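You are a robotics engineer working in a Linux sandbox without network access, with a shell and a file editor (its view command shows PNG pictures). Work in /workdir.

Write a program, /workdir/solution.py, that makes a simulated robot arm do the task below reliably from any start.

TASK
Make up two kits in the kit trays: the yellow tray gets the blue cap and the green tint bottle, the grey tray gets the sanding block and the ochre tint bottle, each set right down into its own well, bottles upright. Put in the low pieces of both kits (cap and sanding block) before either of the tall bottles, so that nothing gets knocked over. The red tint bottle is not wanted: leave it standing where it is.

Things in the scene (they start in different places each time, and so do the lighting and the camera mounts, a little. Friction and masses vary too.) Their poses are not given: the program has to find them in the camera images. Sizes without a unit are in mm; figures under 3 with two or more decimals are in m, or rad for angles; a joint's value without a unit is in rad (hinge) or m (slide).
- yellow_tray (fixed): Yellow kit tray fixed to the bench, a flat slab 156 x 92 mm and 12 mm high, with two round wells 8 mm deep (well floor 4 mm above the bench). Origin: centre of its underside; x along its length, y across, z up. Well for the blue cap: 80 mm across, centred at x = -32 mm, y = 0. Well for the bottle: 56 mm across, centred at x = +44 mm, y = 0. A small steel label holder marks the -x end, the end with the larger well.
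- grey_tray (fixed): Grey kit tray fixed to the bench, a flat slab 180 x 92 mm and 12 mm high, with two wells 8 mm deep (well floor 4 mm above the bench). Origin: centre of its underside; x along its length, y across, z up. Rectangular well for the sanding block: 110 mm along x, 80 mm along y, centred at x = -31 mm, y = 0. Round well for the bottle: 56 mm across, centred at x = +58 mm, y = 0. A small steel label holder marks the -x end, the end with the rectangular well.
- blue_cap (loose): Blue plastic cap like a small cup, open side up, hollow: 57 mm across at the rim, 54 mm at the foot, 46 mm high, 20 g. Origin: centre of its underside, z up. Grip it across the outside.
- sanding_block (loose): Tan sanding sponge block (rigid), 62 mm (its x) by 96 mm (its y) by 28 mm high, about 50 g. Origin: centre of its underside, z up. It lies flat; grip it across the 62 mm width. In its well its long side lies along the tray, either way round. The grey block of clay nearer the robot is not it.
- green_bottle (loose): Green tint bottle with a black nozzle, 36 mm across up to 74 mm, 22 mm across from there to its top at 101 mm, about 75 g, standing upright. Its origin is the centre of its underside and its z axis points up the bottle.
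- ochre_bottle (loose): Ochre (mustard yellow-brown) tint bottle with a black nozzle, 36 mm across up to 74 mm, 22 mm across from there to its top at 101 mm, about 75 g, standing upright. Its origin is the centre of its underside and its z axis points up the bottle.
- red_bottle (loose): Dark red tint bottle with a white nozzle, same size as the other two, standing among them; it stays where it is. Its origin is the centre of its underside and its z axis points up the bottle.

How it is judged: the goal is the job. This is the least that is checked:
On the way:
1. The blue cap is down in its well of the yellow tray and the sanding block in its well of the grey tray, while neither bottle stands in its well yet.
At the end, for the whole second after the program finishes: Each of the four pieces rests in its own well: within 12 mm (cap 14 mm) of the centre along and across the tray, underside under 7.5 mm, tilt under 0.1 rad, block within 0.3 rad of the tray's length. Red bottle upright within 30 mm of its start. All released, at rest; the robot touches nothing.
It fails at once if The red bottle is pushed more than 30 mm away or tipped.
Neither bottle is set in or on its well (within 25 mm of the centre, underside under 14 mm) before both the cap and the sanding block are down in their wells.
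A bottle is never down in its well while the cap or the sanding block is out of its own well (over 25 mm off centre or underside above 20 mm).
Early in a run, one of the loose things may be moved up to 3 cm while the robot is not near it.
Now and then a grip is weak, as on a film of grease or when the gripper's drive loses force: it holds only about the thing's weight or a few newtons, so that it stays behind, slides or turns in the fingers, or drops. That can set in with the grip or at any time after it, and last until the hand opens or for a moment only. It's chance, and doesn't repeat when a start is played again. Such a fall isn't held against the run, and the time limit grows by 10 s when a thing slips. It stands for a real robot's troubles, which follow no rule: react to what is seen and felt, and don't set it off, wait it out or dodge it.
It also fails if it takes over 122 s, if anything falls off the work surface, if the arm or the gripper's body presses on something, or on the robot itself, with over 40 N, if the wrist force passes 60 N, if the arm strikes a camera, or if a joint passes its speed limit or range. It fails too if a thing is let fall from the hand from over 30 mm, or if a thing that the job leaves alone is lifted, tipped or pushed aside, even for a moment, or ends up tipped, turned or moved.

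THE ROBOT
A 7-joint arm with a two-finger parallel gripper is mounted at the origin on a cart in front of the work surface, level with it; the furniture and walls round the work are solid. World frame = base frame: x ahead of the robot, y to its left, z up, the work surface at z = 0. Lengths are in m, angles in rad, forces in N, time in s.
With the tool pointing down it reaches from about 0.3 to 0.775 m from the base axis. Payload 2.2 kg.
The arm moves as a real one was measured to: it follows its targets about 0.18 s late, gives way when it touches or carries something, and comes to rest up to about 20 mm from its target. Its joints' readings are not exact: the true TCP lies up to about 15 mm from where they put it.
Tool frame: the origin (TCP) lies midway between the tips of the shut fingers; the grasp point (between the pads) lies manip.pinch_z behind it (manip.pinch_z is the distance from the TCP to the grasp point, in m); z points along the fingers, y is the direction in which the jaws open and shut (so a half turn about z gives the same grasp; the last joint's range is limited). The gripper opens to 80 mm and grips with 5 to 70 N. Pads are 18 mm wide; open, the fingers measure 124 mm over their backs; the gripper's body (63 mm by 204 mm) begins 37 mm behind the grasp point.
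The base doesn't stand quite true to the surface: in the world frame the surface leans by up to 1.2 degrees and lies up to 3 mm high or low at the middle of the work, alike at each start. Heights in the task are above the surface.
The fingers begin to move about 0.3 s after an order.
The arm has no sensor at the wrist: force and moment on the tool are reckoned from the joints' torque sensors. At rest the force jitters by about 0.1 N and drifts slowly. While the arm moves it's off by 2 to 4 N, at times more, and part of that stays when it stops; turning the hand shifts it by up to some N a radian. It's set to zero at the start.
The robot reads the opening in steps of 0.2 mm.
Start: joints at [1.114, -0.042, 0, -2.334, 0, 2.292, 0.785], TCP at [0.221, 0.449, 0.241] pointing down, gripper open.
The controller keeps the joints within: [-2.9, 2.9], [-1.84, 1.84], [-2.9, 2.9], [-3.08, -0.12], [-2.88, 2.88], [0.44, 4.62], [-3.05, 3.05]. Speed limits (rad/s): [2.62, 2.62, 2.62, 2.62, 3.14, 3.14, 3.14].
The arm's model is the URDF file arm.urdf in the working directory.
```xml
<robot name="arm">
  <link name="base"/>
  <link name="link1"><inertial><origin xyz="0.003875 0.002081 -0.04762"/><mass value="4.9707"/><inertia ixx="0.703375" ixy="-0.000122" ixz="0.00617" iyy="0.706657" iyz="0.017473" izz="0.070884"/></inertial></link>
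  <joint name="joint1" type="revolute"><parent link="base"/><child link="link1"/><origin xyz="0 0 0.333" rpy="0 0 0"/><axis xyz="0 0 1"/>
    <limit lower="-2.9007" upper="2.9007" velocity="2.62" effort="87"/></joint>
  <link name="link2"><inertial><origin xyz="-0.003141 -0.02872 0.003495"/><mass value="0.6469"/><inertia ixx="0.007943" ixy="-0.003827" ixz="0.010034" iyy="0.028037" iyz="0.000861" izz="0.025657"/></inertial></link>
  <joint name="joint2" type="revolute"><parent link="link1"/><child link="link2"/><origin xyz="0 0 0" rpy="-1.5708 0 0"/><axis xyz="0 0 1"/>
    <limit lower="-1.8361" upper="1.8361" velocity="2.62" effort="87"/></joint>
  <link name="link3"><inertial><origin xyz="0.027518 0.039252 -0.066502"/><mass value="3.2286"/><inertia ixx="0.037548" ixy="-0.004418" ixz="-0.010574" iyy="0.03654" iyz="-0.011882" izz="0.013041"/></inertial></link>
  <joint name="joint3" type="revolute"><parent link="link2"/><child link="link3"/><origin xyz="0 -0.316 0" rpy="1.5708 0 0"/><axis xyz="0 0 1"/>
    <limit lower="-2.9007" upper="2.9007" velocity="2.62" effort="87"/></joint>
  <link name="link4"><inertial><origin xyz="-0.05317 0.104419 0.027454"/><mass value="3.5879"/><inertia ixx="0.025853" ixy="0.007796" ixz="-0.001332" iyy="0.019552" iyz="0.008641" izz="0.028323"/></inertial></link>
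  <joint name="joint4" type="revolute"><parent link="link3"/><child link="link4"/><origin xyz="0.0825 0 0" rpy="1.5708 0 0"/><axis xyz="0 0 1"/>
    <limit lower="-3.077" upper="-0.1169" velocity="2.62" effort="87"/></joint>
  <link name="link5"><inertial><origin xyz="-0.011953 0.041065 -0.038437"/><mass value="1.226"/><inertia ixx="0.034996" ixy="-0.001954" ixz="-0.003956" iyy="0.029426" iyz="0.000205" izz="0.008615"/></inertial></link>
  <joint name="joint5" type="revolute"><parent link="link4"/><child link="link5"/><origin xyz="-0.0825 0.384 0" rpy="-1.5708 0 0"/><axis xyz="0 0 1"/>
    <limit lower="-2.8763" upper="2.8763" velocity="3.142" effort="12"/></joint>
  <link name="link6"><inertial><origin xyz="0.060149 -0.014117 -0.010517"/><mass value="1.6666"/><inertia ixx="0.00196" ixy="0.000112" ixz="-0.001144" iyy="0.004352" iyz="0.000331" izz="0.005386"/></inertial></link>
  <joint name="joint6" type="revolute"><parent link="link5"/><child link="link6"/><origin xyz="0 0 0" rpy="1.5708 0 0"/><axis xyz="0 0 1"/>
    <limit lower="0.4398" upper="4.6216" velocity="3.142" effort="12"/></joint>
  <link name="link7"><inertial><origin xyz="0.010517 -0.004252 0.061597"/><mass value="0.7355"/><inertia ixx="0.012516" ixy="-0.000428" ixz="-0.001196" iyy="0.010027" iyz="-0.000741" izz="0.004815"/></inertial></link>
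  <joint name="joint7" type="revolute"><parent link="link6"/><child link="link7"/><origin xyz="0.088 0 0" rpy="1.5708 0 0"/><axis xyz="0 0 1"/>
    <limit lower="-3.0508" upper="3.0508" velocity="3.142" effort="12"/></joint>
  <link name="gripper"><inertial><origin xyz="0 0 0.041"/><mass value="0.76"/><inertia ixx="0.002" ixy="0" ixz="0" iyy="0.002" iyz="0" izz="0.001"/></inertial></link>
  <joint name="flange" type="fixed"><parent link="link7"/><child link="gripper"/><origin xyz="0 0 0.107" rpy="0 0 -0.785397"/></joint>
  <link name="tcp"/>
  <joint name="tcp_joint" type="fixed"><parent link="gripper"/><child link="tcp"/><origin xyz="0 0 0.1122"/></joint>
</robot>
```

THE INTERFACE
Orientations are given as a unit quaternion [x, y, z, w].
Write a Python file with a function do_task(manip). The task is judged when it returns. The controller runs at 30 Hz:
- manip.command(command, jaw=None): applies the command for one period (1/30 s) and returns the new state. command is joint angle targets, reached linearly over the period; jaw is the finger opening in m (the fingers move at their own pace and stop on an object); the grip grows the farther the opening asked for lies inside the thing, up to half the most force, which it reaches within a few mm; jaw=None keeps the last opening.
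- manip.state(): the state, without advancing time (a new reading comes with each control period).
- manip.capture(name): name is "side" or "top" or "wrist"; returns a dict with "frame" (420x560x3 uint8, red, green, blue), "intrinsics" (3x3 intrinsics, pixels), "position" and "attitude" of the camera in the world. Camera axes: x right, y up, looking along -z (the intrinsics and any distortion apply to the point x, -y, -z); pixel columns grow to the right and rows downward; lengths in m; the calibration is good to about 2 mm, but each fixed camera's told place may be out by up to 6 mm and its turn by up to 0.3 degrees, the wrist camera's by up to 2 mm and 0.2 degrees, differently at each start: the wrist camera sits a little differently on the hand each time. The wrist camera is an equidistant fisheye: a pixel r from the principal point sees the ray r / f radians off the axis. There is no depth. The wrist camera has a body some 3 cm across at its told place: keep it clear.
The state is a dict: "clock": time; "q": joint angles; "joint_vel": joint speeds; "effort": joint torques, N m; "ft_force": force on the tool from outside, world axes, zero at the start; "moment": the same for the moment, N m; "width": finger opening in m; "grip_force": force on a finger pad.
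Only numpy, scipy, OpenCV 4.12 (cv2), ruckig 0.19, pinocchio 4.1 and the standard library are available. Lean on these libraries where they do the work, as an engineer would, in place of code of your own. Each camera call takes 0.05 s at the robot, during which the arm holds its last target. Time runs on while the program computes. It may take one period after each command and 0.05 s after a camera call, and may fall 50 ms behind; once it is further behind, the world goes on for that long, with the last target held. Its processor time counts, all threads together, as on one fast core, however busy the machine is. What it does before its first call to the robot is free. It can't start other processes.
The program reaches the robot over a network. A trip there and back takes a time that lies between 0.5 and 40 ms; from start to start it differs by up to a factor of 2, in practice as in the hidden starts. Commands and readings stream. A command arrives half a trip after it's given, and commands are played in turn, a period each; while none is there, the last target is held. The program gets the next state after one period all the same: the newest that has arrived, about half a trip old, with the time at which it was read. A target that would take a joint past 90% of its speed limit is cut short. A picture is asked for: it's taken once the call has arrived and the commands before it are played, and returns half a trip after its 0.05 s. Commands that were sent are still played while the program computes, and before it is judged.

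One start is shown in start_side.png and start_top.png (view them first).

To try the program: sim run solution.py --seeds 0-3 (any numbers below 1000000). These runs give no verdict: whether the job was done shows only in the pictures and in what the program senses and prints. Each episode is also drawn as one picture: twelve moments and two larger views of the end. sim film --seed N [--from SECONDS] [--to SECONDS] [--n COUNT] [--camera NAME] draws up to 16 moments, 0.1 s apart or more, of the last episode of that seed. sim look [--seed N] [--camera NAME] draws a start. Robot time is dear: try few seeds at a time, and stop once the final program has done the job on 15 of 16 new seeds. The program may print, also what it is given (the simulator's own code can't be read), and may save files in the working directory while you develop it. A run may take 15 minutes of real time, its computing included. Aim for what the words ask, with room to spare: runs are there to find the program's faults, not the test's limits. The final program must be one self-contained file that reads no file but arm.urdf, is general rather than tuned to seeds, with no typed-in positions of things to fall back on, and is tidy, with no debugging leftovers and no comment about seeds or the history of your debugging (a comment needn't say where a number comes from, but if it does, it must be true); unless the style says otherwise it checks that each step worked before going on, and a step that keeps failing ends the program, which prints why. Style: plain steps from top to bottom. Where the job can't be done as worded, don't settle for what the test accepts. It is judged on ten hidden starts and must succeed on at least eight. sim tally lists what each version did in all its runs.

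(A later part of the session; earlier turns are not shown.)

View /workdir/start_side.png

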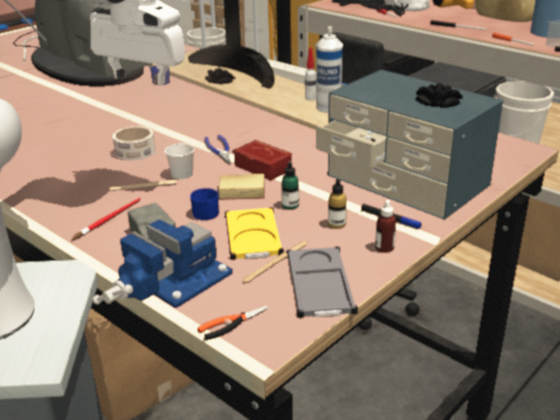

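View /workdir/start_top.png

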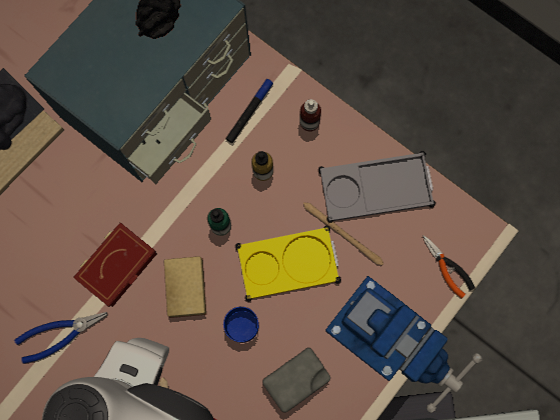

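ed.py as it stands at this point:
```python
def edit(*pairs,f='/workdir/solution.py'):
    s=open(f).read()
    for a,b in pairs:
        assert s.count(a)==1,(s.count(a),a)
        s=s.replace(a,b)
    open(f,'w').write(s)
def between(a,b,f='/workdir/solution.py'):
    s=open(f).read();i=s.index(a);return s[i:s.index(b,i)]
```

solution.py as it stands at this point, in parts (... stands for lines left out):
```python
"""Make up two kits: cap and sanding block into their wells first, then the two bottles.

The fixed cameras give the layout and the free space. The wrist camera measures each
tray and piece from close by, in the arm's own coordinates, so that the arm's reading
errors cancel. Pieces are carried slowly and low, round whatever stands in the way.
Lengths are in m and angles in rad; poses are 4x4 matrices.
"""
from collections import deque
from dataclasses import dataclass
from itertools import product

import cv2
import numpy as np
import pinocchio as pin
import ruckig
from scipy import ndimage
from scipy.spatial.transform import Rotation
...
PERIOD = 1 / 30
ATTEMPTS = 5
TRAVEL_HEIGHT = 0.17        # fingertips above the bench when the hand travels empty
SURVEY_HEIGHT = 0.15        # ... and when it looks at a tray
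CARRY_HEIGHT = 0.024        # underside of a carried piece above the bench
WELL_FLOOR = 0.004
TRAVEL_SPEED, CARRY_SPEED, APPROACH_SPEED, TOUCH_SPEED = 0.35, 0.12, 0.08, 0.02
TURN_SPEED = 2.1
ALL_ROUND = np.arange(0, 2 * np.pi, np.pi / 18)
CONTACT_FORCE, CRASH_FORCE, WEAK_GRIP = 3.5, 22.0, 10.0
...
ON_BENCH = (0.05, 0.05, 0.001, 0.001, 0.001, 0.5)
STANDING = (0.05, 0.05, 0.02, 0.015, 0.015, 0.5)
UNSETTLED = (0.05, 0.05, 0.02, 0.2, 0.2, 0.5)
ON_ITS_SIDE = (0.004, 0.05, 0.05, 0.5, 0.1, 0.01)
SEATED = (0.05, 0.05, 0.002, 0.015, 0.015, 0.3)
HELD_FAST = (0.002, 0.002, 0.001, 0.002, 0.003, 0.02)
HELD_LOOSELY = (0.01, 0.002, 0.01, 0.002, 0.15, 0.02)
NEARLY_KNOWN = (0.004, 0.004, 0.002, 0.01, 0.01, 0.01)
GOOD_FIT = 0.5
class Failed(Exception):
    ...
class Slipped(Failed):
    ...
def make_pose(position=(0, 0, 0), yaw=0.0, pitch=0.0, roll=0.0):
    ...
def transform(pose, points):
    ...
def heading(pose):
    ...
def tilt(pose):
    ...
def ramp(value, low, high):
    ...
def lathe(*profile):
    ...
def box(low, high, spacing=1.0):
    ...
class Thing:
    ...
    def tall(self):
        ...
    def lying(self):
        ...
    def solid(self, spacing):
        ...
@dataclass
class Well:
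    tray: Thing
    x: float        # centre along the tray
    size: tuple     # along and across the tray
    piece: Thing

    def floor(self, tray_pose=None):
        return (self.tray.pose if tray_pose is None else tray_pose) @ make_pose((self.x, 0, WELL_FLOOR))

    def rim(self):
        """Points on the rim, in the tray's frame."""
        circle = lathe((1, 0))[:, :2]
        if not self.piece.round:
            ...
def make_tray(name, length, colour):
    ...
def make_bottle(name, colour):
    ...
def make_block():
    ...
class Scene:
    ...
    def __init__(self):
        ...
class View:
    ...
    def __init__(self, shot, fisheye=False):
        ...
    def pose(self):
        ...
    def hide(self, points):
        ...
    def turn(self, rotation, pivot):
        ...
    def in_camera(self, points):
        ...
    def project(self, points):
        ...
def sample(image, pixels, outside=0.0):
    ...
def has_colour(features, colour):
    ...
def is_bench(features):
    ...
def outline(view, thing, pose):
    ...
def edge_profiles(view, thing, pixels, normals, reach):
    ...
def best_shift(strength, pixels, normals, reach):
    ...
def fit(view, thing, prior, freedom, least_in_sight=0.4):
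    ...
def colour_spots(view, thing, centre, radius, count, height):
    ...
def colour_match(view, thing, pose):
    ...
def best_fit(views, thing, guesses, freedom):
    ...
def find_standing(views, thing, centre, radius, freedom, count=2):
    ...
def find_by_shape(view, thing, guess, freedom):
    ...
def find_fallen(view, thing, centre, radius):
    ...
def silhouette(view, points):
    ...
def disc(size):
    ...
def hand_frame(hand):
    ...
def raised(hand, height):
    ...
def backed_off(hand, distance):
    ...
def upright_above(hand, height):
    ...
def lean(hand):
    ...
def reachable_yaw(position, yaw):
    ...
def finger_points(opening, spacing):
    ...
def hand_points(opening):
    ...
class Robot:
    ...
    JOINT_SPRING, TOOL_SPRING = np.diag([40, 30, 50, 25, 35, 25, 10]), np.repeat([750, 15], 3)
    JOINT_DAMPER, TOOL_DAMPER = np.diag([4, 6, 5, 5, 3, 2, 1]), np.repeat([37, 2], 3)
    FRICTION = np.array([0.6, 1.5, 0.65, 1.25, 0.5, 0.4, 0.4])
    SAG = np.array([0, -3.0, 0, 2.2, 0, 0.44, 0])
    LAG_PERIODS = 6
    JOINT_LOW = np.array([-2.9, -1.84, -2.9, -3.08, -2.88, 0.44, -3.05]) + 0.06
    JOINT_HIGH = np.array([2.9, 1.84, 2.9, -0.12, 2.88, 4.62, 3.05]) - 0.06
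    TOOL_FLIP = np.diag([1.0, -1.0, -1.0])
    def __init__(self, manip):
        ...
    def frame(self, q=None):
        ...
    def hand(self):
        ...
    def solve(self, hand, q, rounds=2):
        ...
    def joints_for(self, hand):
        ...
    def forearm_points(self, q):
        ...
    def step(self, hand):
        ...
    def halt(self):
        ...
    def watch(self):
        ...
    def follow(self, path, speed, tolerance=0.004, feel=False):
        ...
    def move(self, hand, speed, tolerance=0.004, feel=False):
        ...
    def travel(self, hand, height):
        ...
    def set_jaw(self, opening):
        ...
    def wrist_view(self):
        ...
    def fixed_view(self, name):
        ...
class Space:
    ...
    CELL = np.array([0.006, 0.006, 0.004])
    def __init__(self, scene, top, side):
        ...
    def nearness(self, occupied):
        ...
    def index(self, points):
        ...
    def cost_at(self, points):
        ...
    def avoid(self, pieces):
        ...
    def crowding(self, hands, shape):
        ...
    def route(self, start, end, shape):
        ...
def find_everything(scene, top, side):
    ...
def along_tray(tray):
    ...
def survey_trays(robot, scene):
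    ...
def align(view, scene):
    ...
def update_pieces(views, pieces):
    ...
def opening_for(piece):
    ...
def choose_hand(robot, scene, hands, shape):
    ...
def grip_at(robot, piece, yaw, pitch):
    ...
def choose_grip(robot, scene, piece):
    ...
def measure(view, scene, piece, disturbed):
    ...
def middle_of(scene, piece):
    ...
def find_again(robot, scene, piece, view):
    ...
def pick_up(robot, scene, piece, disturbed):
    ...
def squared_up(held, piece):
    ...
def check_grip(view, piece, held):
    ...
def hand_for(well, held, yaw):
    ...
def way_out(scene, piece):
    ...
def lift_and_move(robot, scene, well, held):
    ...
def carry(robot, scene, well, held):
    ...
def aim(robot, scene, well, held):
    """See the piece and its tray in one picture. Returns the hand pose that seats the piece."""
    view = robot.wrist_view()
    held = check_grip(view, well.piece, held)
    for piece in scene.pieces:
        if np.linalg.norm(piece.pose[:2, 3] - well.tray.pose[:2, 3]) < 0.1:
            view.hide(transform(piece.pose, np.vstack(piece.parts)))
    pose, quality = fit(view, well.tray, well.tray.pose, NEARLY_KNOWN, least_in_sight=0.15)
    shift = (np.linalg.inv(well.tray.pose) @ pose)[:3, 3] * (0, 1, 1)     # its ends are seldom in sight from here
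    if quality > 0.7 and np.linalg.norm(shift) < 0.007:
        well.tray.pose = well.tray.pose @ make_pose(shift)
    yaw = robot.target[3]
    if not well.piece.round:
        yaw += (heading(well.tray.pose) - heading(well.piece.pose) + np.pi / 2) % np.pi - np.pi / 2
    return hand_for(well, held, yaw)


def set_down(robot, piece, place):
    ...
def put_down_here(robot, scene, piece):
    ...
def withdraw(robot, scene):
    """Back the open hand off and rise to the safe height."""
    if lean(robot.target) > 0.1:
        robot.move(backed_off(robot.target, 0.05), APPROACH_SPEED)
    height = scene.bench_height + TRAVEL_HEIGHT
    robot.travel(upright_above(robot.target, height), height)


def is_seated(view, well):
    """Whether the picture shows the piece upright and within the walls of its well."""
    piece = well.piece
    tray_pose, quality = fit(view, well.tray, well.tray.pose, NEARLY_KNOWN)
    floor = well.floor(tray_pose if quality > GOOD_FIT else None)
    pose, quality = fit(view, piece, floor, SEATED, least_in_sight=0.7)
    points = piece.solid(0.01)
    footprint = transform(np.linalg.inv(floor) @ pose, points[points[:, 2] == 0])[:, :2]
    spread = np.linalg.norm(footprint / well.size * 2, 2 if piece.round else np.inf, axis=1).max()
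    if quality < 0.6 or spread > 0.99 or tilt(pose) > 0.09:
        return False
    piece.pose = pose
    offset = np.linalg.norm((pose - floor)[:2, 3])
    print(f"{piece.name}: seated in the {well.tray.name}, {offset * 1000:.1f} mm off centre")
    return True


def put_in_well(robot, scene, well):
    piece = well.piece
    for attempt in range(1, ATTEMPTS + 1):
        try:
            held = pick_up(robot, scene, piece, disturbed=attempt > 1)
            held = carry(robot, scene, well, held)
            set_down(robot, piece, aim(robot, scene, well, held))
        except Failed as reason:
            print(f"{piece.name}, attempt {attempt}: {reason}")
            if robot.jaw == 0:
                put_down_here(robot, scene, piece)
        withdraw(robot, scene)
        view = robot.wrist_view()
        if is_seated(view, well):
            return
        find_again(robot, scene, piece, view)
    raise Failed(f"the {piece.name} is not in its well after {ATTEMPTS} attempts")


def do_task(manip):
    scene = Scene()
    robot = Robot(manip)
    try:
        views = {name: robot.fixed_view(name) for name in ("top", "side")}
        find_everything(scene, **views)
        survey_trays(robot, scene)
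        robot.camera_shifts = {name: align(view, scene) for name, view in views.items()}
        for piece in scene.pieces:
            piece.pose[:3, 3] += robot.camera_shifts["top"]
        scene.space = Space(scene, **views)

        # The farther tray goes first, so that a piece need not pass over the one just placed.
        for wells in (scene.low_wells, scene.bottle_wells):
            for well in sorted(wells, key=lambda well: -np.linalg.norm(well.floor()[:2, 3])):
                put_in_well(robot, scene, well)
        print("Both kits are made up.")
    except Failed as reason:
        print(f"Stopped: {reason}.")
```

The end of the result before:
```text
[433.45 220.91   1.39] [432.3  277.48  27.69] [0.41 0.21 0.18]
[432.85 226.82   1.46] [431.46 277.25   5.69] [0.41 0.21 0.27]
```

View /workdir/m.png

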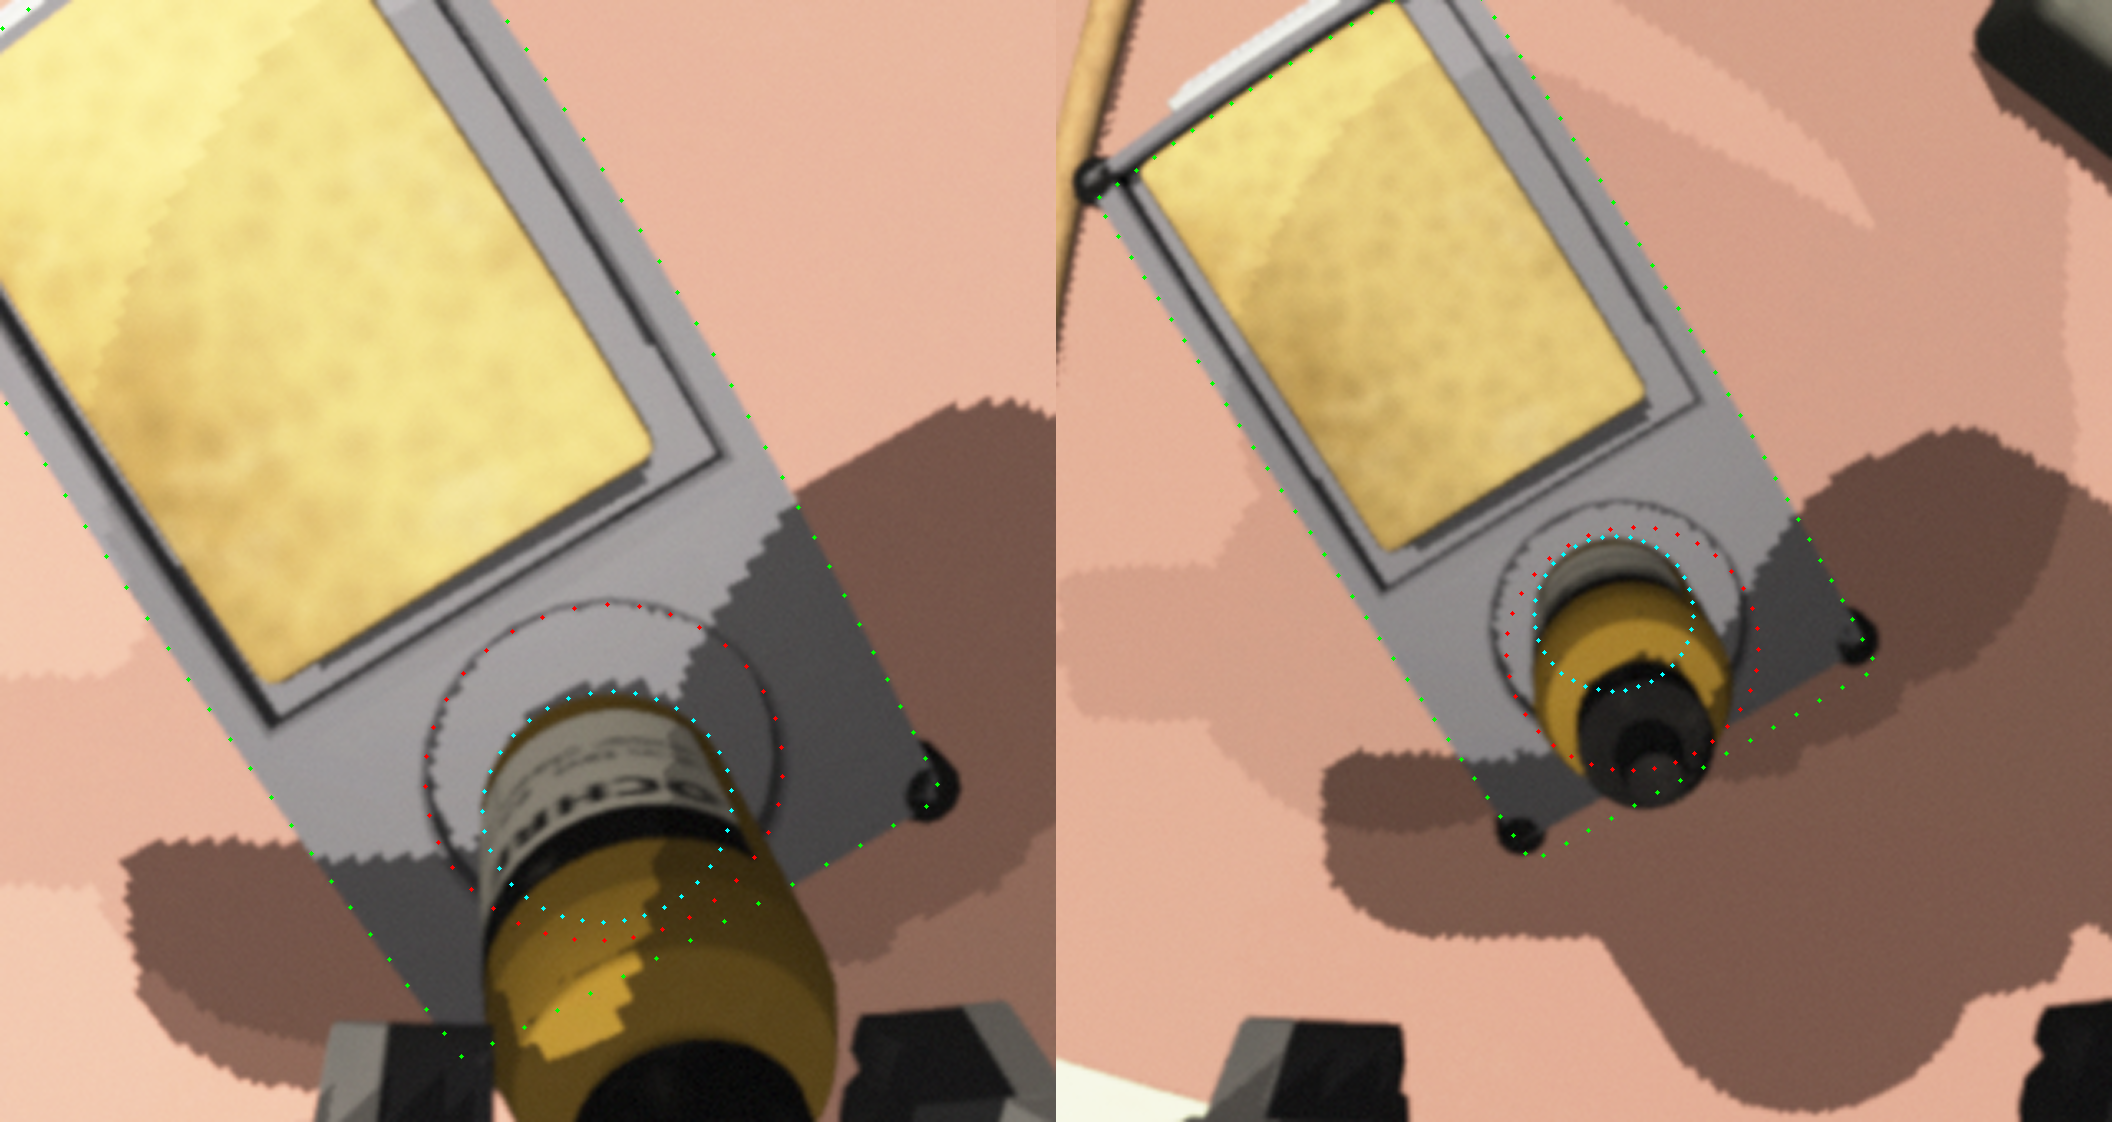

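```bash
cd /workdir; python3 - <<'E'
from ed import *
edit(("from collections import deque\n","from collections import deque\nfrom copy import deepcopy\n"),
("def aim(",'''def tray_shift(view, scene, tray):
    """How far the tray appears from its known pose, along its own axes; zero if in doubt."""
    view = deepcopy(view)
    for piece in scene.pieces:
        if np.linalg.norm(piece.pose[:2, 3] - tray.pose[:2, 3]) < 0.1:
            view.hide(transform(piece.pose, np.vstack(piece.parts)))
    pose, quality = fit(view, tray, tray.pose, NEARLY_KNOWN, least_in_sight=0.15)
    shift = (np.linalg.inv(tray.pose) @ pose)[:3, 3]
    return shift if quality > 0.7 and np.linalg.norm(shift) < 0.007 else np.zeros(3)


def aim('''),
(between("    for piece in scene.pieces:\n        if np.linalg.norm(piece.pose[:2, 3] - well.tray","    yaw = robot.target[3]\n"),'''    shift = tray_shift(view, scene, well.tray) * (0, 1, 1)      # its ends are seldom in sight from here
    well.tray.pose = well.tray.pose @ make_pose(shift)
'''),
("def is_seated(view, well):","def is_seated(view, scene, well):"),("if is_seated(view, well):","if is_seated(view, scene, well):"),
(between("    tray_pose, quality = fit(view, well.tray","    pose, quality = fit(view, piece, floor"),"    floor = well.floor() @ make_pose(tray_shift(view, scene, well.tray))\n"),
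('''    def floor(self, tray_pose=None):
        return (self.tray.pose if tray_pose is None else tray_pose) @''','''    def floor(self):
        return self.tray.pose @'''),
)
E
sim run solution.py --seeds 200-207
```

```text
seed 200: ran (63.44 s, 2.15 s of it while the program computed)
  peaks (forces smoothed over 0.04 s; joint_speed as a share of its limit): {'wrist_N': 8.04, 'joint_speed': 0.62}
  printed:
    sanding block: seated in the grey tray, 2.7 mm off centre
    blue cap: seated in the yellow tray, 1.1 mm off centre
    ochre bottle: seated in the grey tray, 1.6 mm off centre
    green bottle: seated in the yellow tray, 0.6 mm off centre
    Both kits are made up.
seed 201: ran (64.58 s, 2.06 s of it while the program computed)
  peaks (forces smoothed over 0.04 s; joint_speed as a share of its limit): {'wrist_N': 7.74, 'joint_speed': 0.6}
  printed:
    sanding block: the grip went weak, but it is still held
    sanding block: seated in the grey tray, 2.5 mm off centre
    blue cap: seated in the yellow tray, 0.6 mm off centre
    ochre bottle: seated in the grey tray, 3.2 mm off centre
    green bottle: seated in the yellow tray, 2.3 mm off centre
    Both kits are made up.
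seed 202: ran (63.73 s, 2.96 s of it while the program computed)
  peaks (forces smoothed over 0.04 s; joint_speed as a share of its limit): {'wrist_N': 8.24, 'joint_speed': 0.35}
  printed:
    sanding block: seated in the grey tray, 2.4 mm off centre
    blue cap: seated in the yellow tray, 0.6 mm off centre
    ochre bottle: seated in the grey tray, 3.7 mm off centre
    green bottle: seated in the yellow tray, 1.7 mm off centre
    Both kits are made up.
seed 203: ran (63.71 s, 2.04 s of it while the program computed)
  peaks (forces smoothed over 0.04 s; joint_speed as a share of its limit): {'wrist_N': 7.97, 'joint_speed': 0.56}
  printed:
    sanding block: seated in the grey tray, 2.5 mm off centre
    blue cap: seated in the yellow tray, 1.1 mm off centre
    ochre bottle: seated in the grey tray, 2.1 mm off centre
    green bottle: seated in the yellow tray, 2.6 mm off centre
    Both kits are made up.
seed 204: ran (62.78 s, 2.29 s of it while the program computed)
  peaks (forces smoothed over 0.04 s; joint_speed as a share of its limit): {'wrist_N': 8.45, 'joint_speed': 0.6}
  printed:
    sanding block: seated in the grey tray, 2.2 mm off centre
    blue cap: seated in the yellow tray, 1.1 mm off centre
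    ochre bottle: seated in the grey tray, 2.9 mm off centre
    green bottle: seated in the yellow tray, 2.1 mm off centre
    Both kits are made up.
seed 205: ran (63.36 s, 1.93 s of it while the program computed)
  peaks (forces smoothed over 0.04 s; joint_speed as a share of its limit): {'wrist_N': 11.24, 'joint_speed': 0.62}
  printed:
    sanding block: seated in the grey tray, 2.0 mm off centre
    blue cap: seated in the yellow tray, 0.3 mm off centre
    ochre bottle: seated in the grey tray, 0.6 mm off centre
    green bottle: seated in the yellow tray, 2.6 mm off centre
    Both kits are made up.
seed 206: ran (66.56 s, 2.02 s of it while the program computed)
  peaks (forces smoothed over 0.04 s; joint_speed as a share of its limit): {'wrist_N': 7.29, 'joint_speed': 0.6}
  printed:
    sanding block: seated in the grey tray, 2.4 mm off centre
    blue cap: seated in the yellow tray, 1.5 mm off centre
    ochre bottle: seated in the grey tray, 1.1 mm off centre
    green bottle: the grip went weak, but it is still held
    green bottle: seated in the yellow tray, 0.7 mm off centre
    Both kits are made up.
seed 207: ran (63.11 s, 2.71 s of it while the program computed)
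  peaks (forces smoothed over 0.04 s; joint_speed as a share of its limit): {'wrist_N': 8.06, 'joint_speed': 0.61}
  printed:
    sanding block: the grip went weak, but it is still held
    sanding block: seated in the grey tray, 2.0 mm off centre
    blue cap: seated in the yellow tray, 0.4 mm off centre
    ochre bottle: seated in the grey tray, 2.2 mm off centre
    green bottle: seated in the yellow tray, 0.9 mm off centre
    Both kits are made up.
seed 200 drawn, picture: /workdir/pics/film_46_200.png
seed 201 drawn, picture: /workdir/pics/film_46_201.png
seed 202 drawn, picture: /workdir/pics/film_46_202.png
seed 203 drawn, picture: /workdir/pics/film_46_203.png
seed 204 drawn, picture: /workdir/pics/film_46_204.png
seed 205 drawn, picture: /workdir/pics/film_46_205.png
seed 206 drawn, picture: /workdir/pics/film_46_206.png
seed 207 drawn, picture: /workdir/pics/film_46_207.png
8 run
```

```bash
cd /workdir && sim run solution.py --seeds 208-215 2>&1 | tail -120; awk 'length>120' solution.py | wc -l
```

View /workdir/pics/film_46_201.png

```text
seed 208: ran (64.73 s, 2.82 s of it while the program computed)
  peaks (forces smoothed over 0.04 s; joint_speed as a share of its limit): {'wrist_N': 9.21, 'joint_speed': 0.41}
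  printed:
    sanding block: seated in the grey tray, 2.0 mm off centre
    blue cap: seated in the yellow tray, 0.2 mm off centre
    ochre bottle: seated in the grey tray, 2.5 mm off centre
    green bottle: the grip went weak, but it is still held
    green bottle: seated in the yellow tray, 0.3 mm off centre
    Both kits are made up.
seed 209: ran (62.16 s, 2.04 s of it while the program computed)
  peaks (forces smoothed over 0.04 s; joint_speed as a share of its limit): {'wrist_N': 6.67, 'joint_speed': 0.52}
  printed:
    blue cap: seated in the yellow tray, 1.2 mm off centre
    sanding block: seated in the grey tray, 1.3 mm off centre
    green bottle: seated in the yellow tray, 1.5 mm off centre
    ochre bottle: seated in the grey tray, 1.0 mm off centre
    Both kits are made up.
seed 210: ran (62.95 s, 2.39 s of it while the program computed)
  peaks (forces smoothed over 0.04 s; joint_speed as a share of its limit): {'wrist_N': 7.5, 'joint_speed': 0.5}
  printed:
    sanding block: seated in the grey tray, 2.2 mm off centre
    blue cap: seated in the yellow tray, 0.3 mm off centre
    ochre bottle: seated in the grey tray, 2.1 mm off centre
    green bottle: seated in the yellow tray, 0.7 mm off centre
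    Both kits are made up.
seed 211: ran (66.64 s, 2.14 s of it while the program computed)
  peaks (forces smoothed over 0.04 s; joint_speed as a share of its limit): {'wrist_N': 5.95, 'joint_speed': 0.64}
  printed:
    blue cap: seated in the yellow tray, 1.2 mm off centre
    sanding block: seated in the grey tray, 1.4 mm off centre
    green bottle: seated in the yellow tray, 0.6 mm off centre
    ochre bottle: seated in the grey tray, 0.6 mm off centre
    Both kits are made up.
seed 212: ran (63.92 s, 3.06 s of it while the program computed)
  peaks (forces smoothed over 0.04 s; joint_speed as a share of its limit): {'wrist_N': 6.43, 'joint_speed': 0.48}
  printed:
    blue cap: seated in the yellow tray, 1.5 mm off centre
    sanding block: seated in the grey tray, 0.8 mm off centre
    green bottle: seated in the yellow tray, 3.4 mm off centre
    ochre bottle: seated in the grey tray, 3.3 mm off centre
    Both kits are made up.
seed 213: ran (62.74 s, 1.98 s of it while the program computed)
  peaks (forces smoothed over 0.04 s; joint_speed as a share of its limit): {'wrist_N': 6.5, 'joint_speed': 0.61}
  printed:
    blue cap: seated in the yellow tray, 1.6 mm off centre
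    sanding block: seated in the grey tray, 1.3 mm off centre
    green bottle: seated in the yellow tray, 2.7 mm off centre
    ochre bottle: seated in the grey tray, 2.6 mm off centre
    Both kits are made up.
seed 214: ran (62.47 s, 1.74 s of it while the program computed)
  peaks (forces smoothed over 0.04 s; joint_speed as a share of its limit): {'wrist_N': 7.45, 'joint_speed': 0.5}
  printed:
    sanding block: seated in the grey tray, 2.6 mm off centre
    blue cap: seated in the yellow tray, 0.7 mm off centre
    ochre bottle: seated in the grey tray, 1.8 mm off centre
    green bottle: seated in the yellow tray, 1.7 mm off centre
    Both kits are made up.
seed 215: ran (65.26 s, 2.11 s of it while the program computed)
  peaks (forces smoothed over 0.04 s; joint_speed as a share of its limit): {'wrist_N': 8.37, 'joint_speed': 0.56}
  printed:
    sanding block: seated in the grey tray, 1.4 mm off centre
    blue cap: seated in the yellow tray, 1.8 mm off centre
    ochre bottle: seated in the grey tray, 1.9 mm off centre
    green bottle: seated in the yellow tray, 1.3 mm off centre
    Both kits are made up.
seed 208 drawn, picture: /workdir/pics/film_54_208.png
seed 209 drawn, picture: /workdir/pics/film_54_209.png
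seed 210 drawn, picture: /workdir/pics/film_54_210.png
seed 211 drawn, picture: /workdir/pics/film_54_211.png
seed 212 drawn, picture: /workdir/pics/film_54_212.png
seed 213 drawn, picture: /workdir/pics/film_54_213.png
seed 214 drawn, picture: /workdir/pics/film_54_214.png
seed 215 drawn, picture: /workdir/pics/film_54_215.png
8 run
0
```

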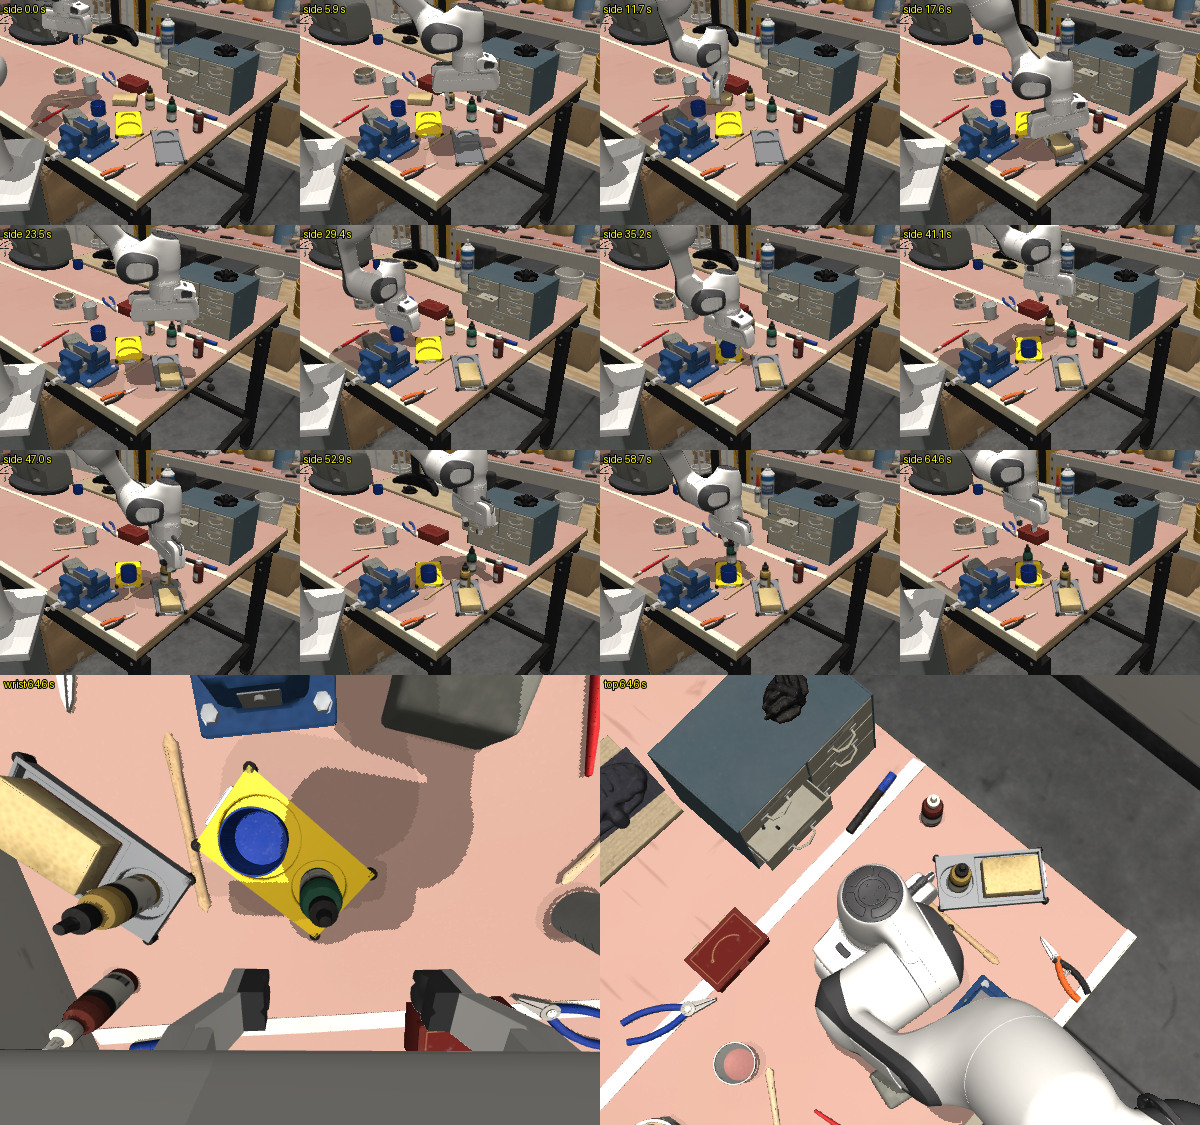

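```bash
cd /workdir && python3 - <<'E'
import cv2, numpy as np, glob
fs=[f'pics/film_46_{s}.png' for s in range(200,208)]+[f'pics/film_54_{s}.png' for s in range(208,216)]
for k in range(2):
    tiles=[]
    for f in fs[k*8:k*8+8]:
        im=cv2.imread(f)
        w=cv2.resize(im[675:1125,0:600],(400,300))
        a=cv2.resize(im[50:200,40:240],(400,300),interpolation=cv2.INTER_CUBIC)
        b=cv2.resize(im[500:650,940:1140],(400,300),interpolation=cv2.INTER_CUBIC)
        t=np.hstack([a,b,w]); t=cv2.resize(t,(960,240),interpolation=cv2.INTER_AREA)
        cv2.putText(t,f[-7:-4],(5,25),0,0.8,(0,255,255),2); tiles.append(t)
    cv2.imwrite(f'ends{k}.png',np.vstack([np.hstack(tiles[i:i+2]) for i in range(0,8,2)]))
E
sim tally | tail -30
```

View /workdir/ends0.png

View /workdir/ends1.png

```text
versions 1-4: 8 runs
version 5, dev.py: 1 runs, on seeds 0; peak wrist force 9 N, highest fall 1 mm, largest shift of a thing to be left alone 0 mm
version 6, dev.py: 2 runs, on seeds 1-2; peak wrist force 12 N, highest fall 0 mm, largest shift of a thing to be left alone 0 mm
version 7, dev.py: 6 runs, on seeds 3-8; peak wrist force 15 N, highest fall 1 mm, largest shift of a thing to be left alone 0 mm
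version 8, dev.py: 3 runs, on seeds 9-11; peak wrist force 12 N, highest fall 2 mm, largest shift of a thing to be left alone 0 mm
version 9, dev.py: 3 runs, on seeds 9-11; peak wrist force 13 N, highest fall 5 mm, largest shift of a thing to be left alone 0 mm
version 10, dev.py: 3 runs, on seeds 12-14; peak wrist force 11 N, highest fall 13 mm, largest shift of a thing to be left alone 0 mm
version 11, dev.py: 3 runs, on seeds 12-14; peak wrist force 21 N, highest fall 14 mm, largest shift of a thing to be left alone 0 mm
version 12, dev.py: 1 runs, on seeds 12; peak wrist force 6 N, highest fall 9 mm, largest shift of a thing to be left alone 0 mm
version 13, dev2.py: 2 runs, on seeds 15-16; peak wrist force 57 N, highest fall 0 mm, largest shift of a thing to be left alone 0 mm
version 14, solution.py: 4 runs, on seeds 100-103; peak wrist force 8 N, highest fall 0 mm, largest shift of a thing to be left alone 0 mm
version 15, dev.py: 2 runs, on seeds 101,103; peak wrist force 6 N, highest fall 0 mm, largest shift of a thing to be left alone 0 mm
version 16, solution.py as it stands: 16 runs, on seeds 200-215; peak wrist force 11 N, highest fall 0 mm, largest shift of a thing to be left alone 0 mm
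```

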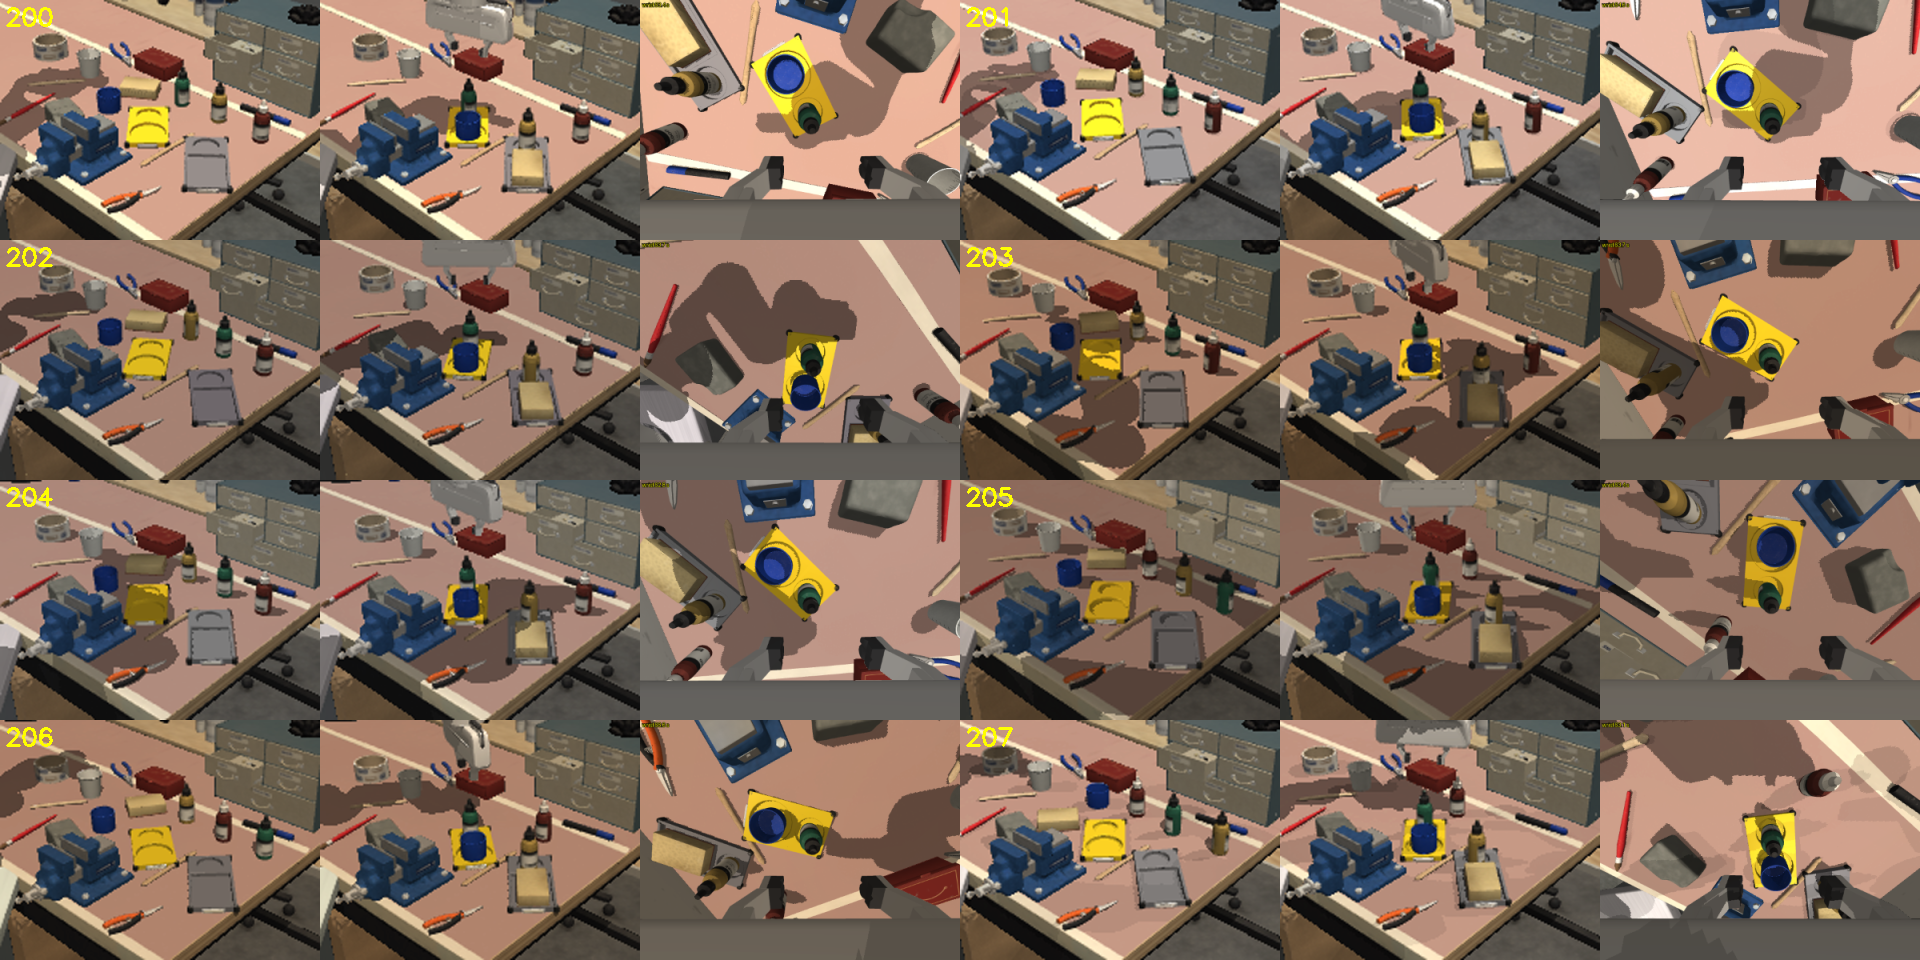

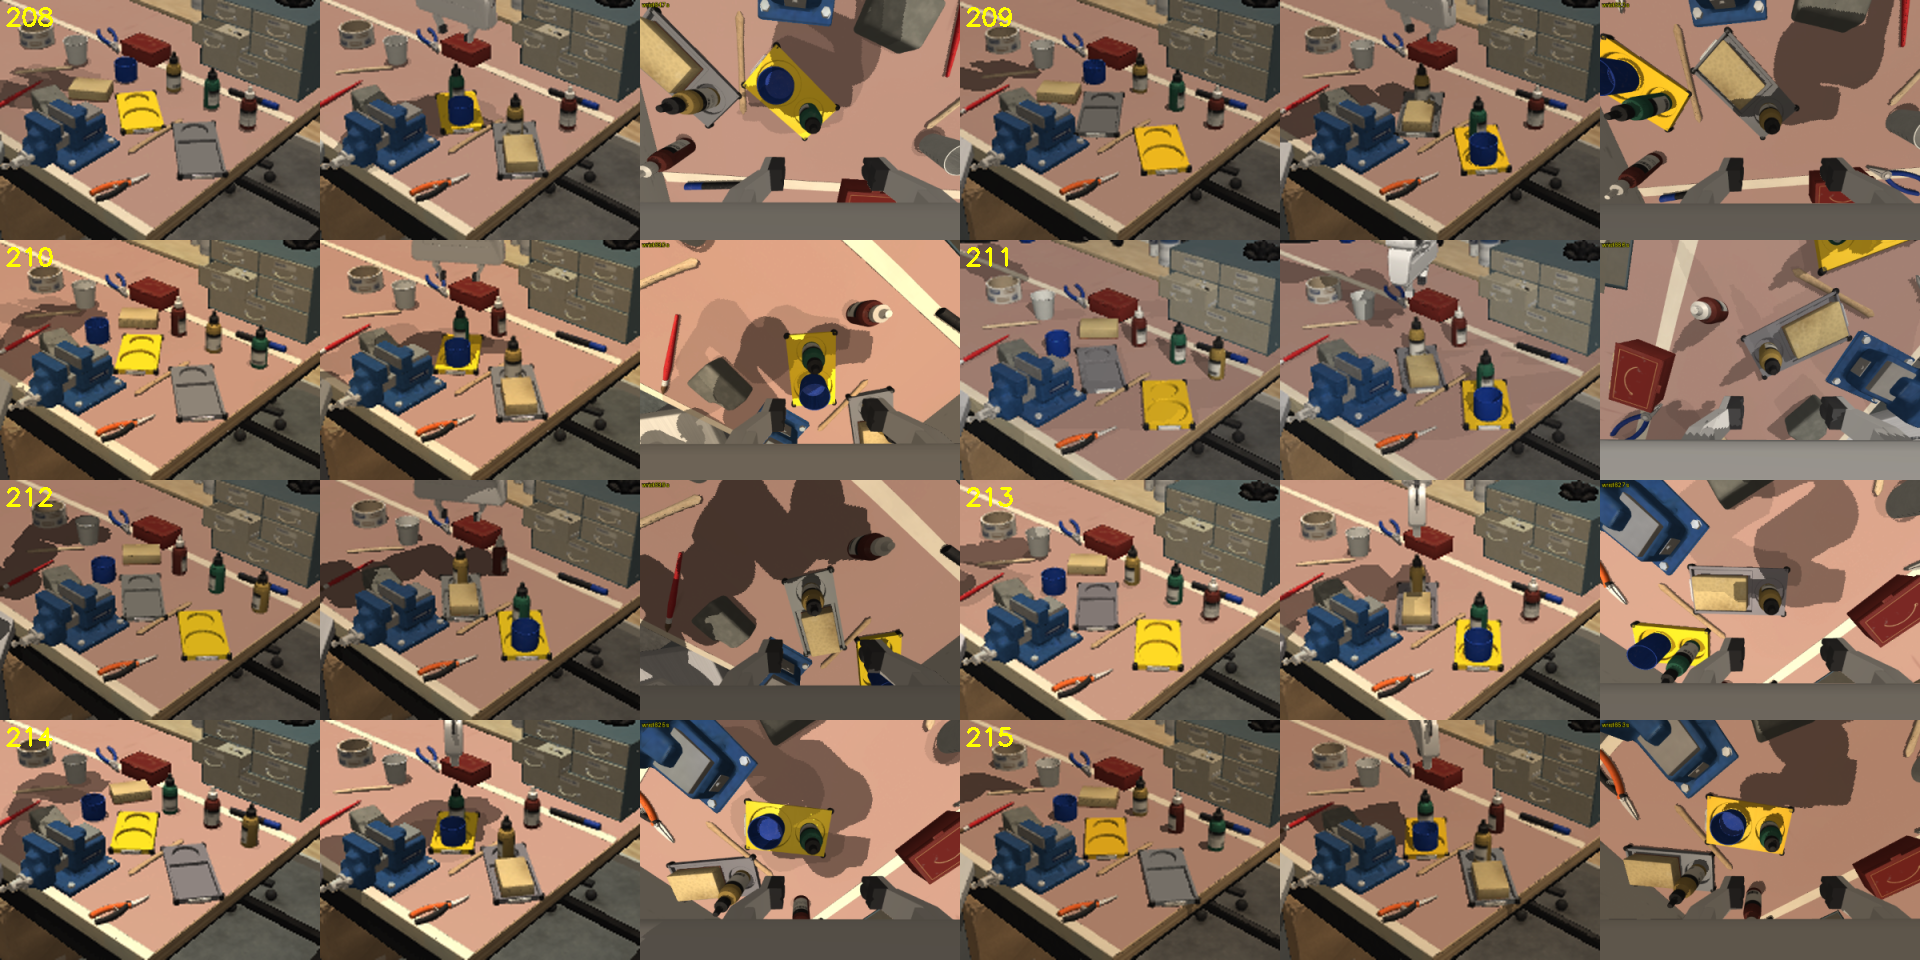

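```bash
cd /workdir && grep -n -i -E "seed|debug|imwrite|open\(|TODO|^import|^from" solution.py; sed -n '/^def do_task/,$p' solution.py
```

```text
8:from collections import deque
9:from copy import deepcopy
10:from dataclasses import dataclass
11:from itertools import product
13:import cv2
14:import numpy as np
15:import pinocchio as pin
16:import ruckig
17:from scipy import ndimage
18:from scipy.spatial.transform import Rotation
def do_task(manip):
    scene = Scene()
    robot = Robot(manip)
    try:
        views = {name: robot.fixed_view(name) for name in ("top", "side")}
        find_everything(scene, **views)
        survey_trays(robot, scene)
        robot.camera_shifts = {name: align(view, scene) for name, view in views.items()}
        for piece in scene.pieces:
            piece.pose[:3, 3] += robot.camera_shifts["top"]
        scene.space = Space(scene, **views)

        # The farther tray goes first, so that a piece need not pass over the one just placed.
        for wells in (scene.low_wells, scene.bottle_wells):
            for well in sorted(wells, key=lambda well: -np.linalg.norm(well.floor()[:2, 3])):
                put_in_well(robot, scene, well)
        print("Both kits are made up.")
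    except Failed as reason:
        print(f"Stopped: {reason}.")
```

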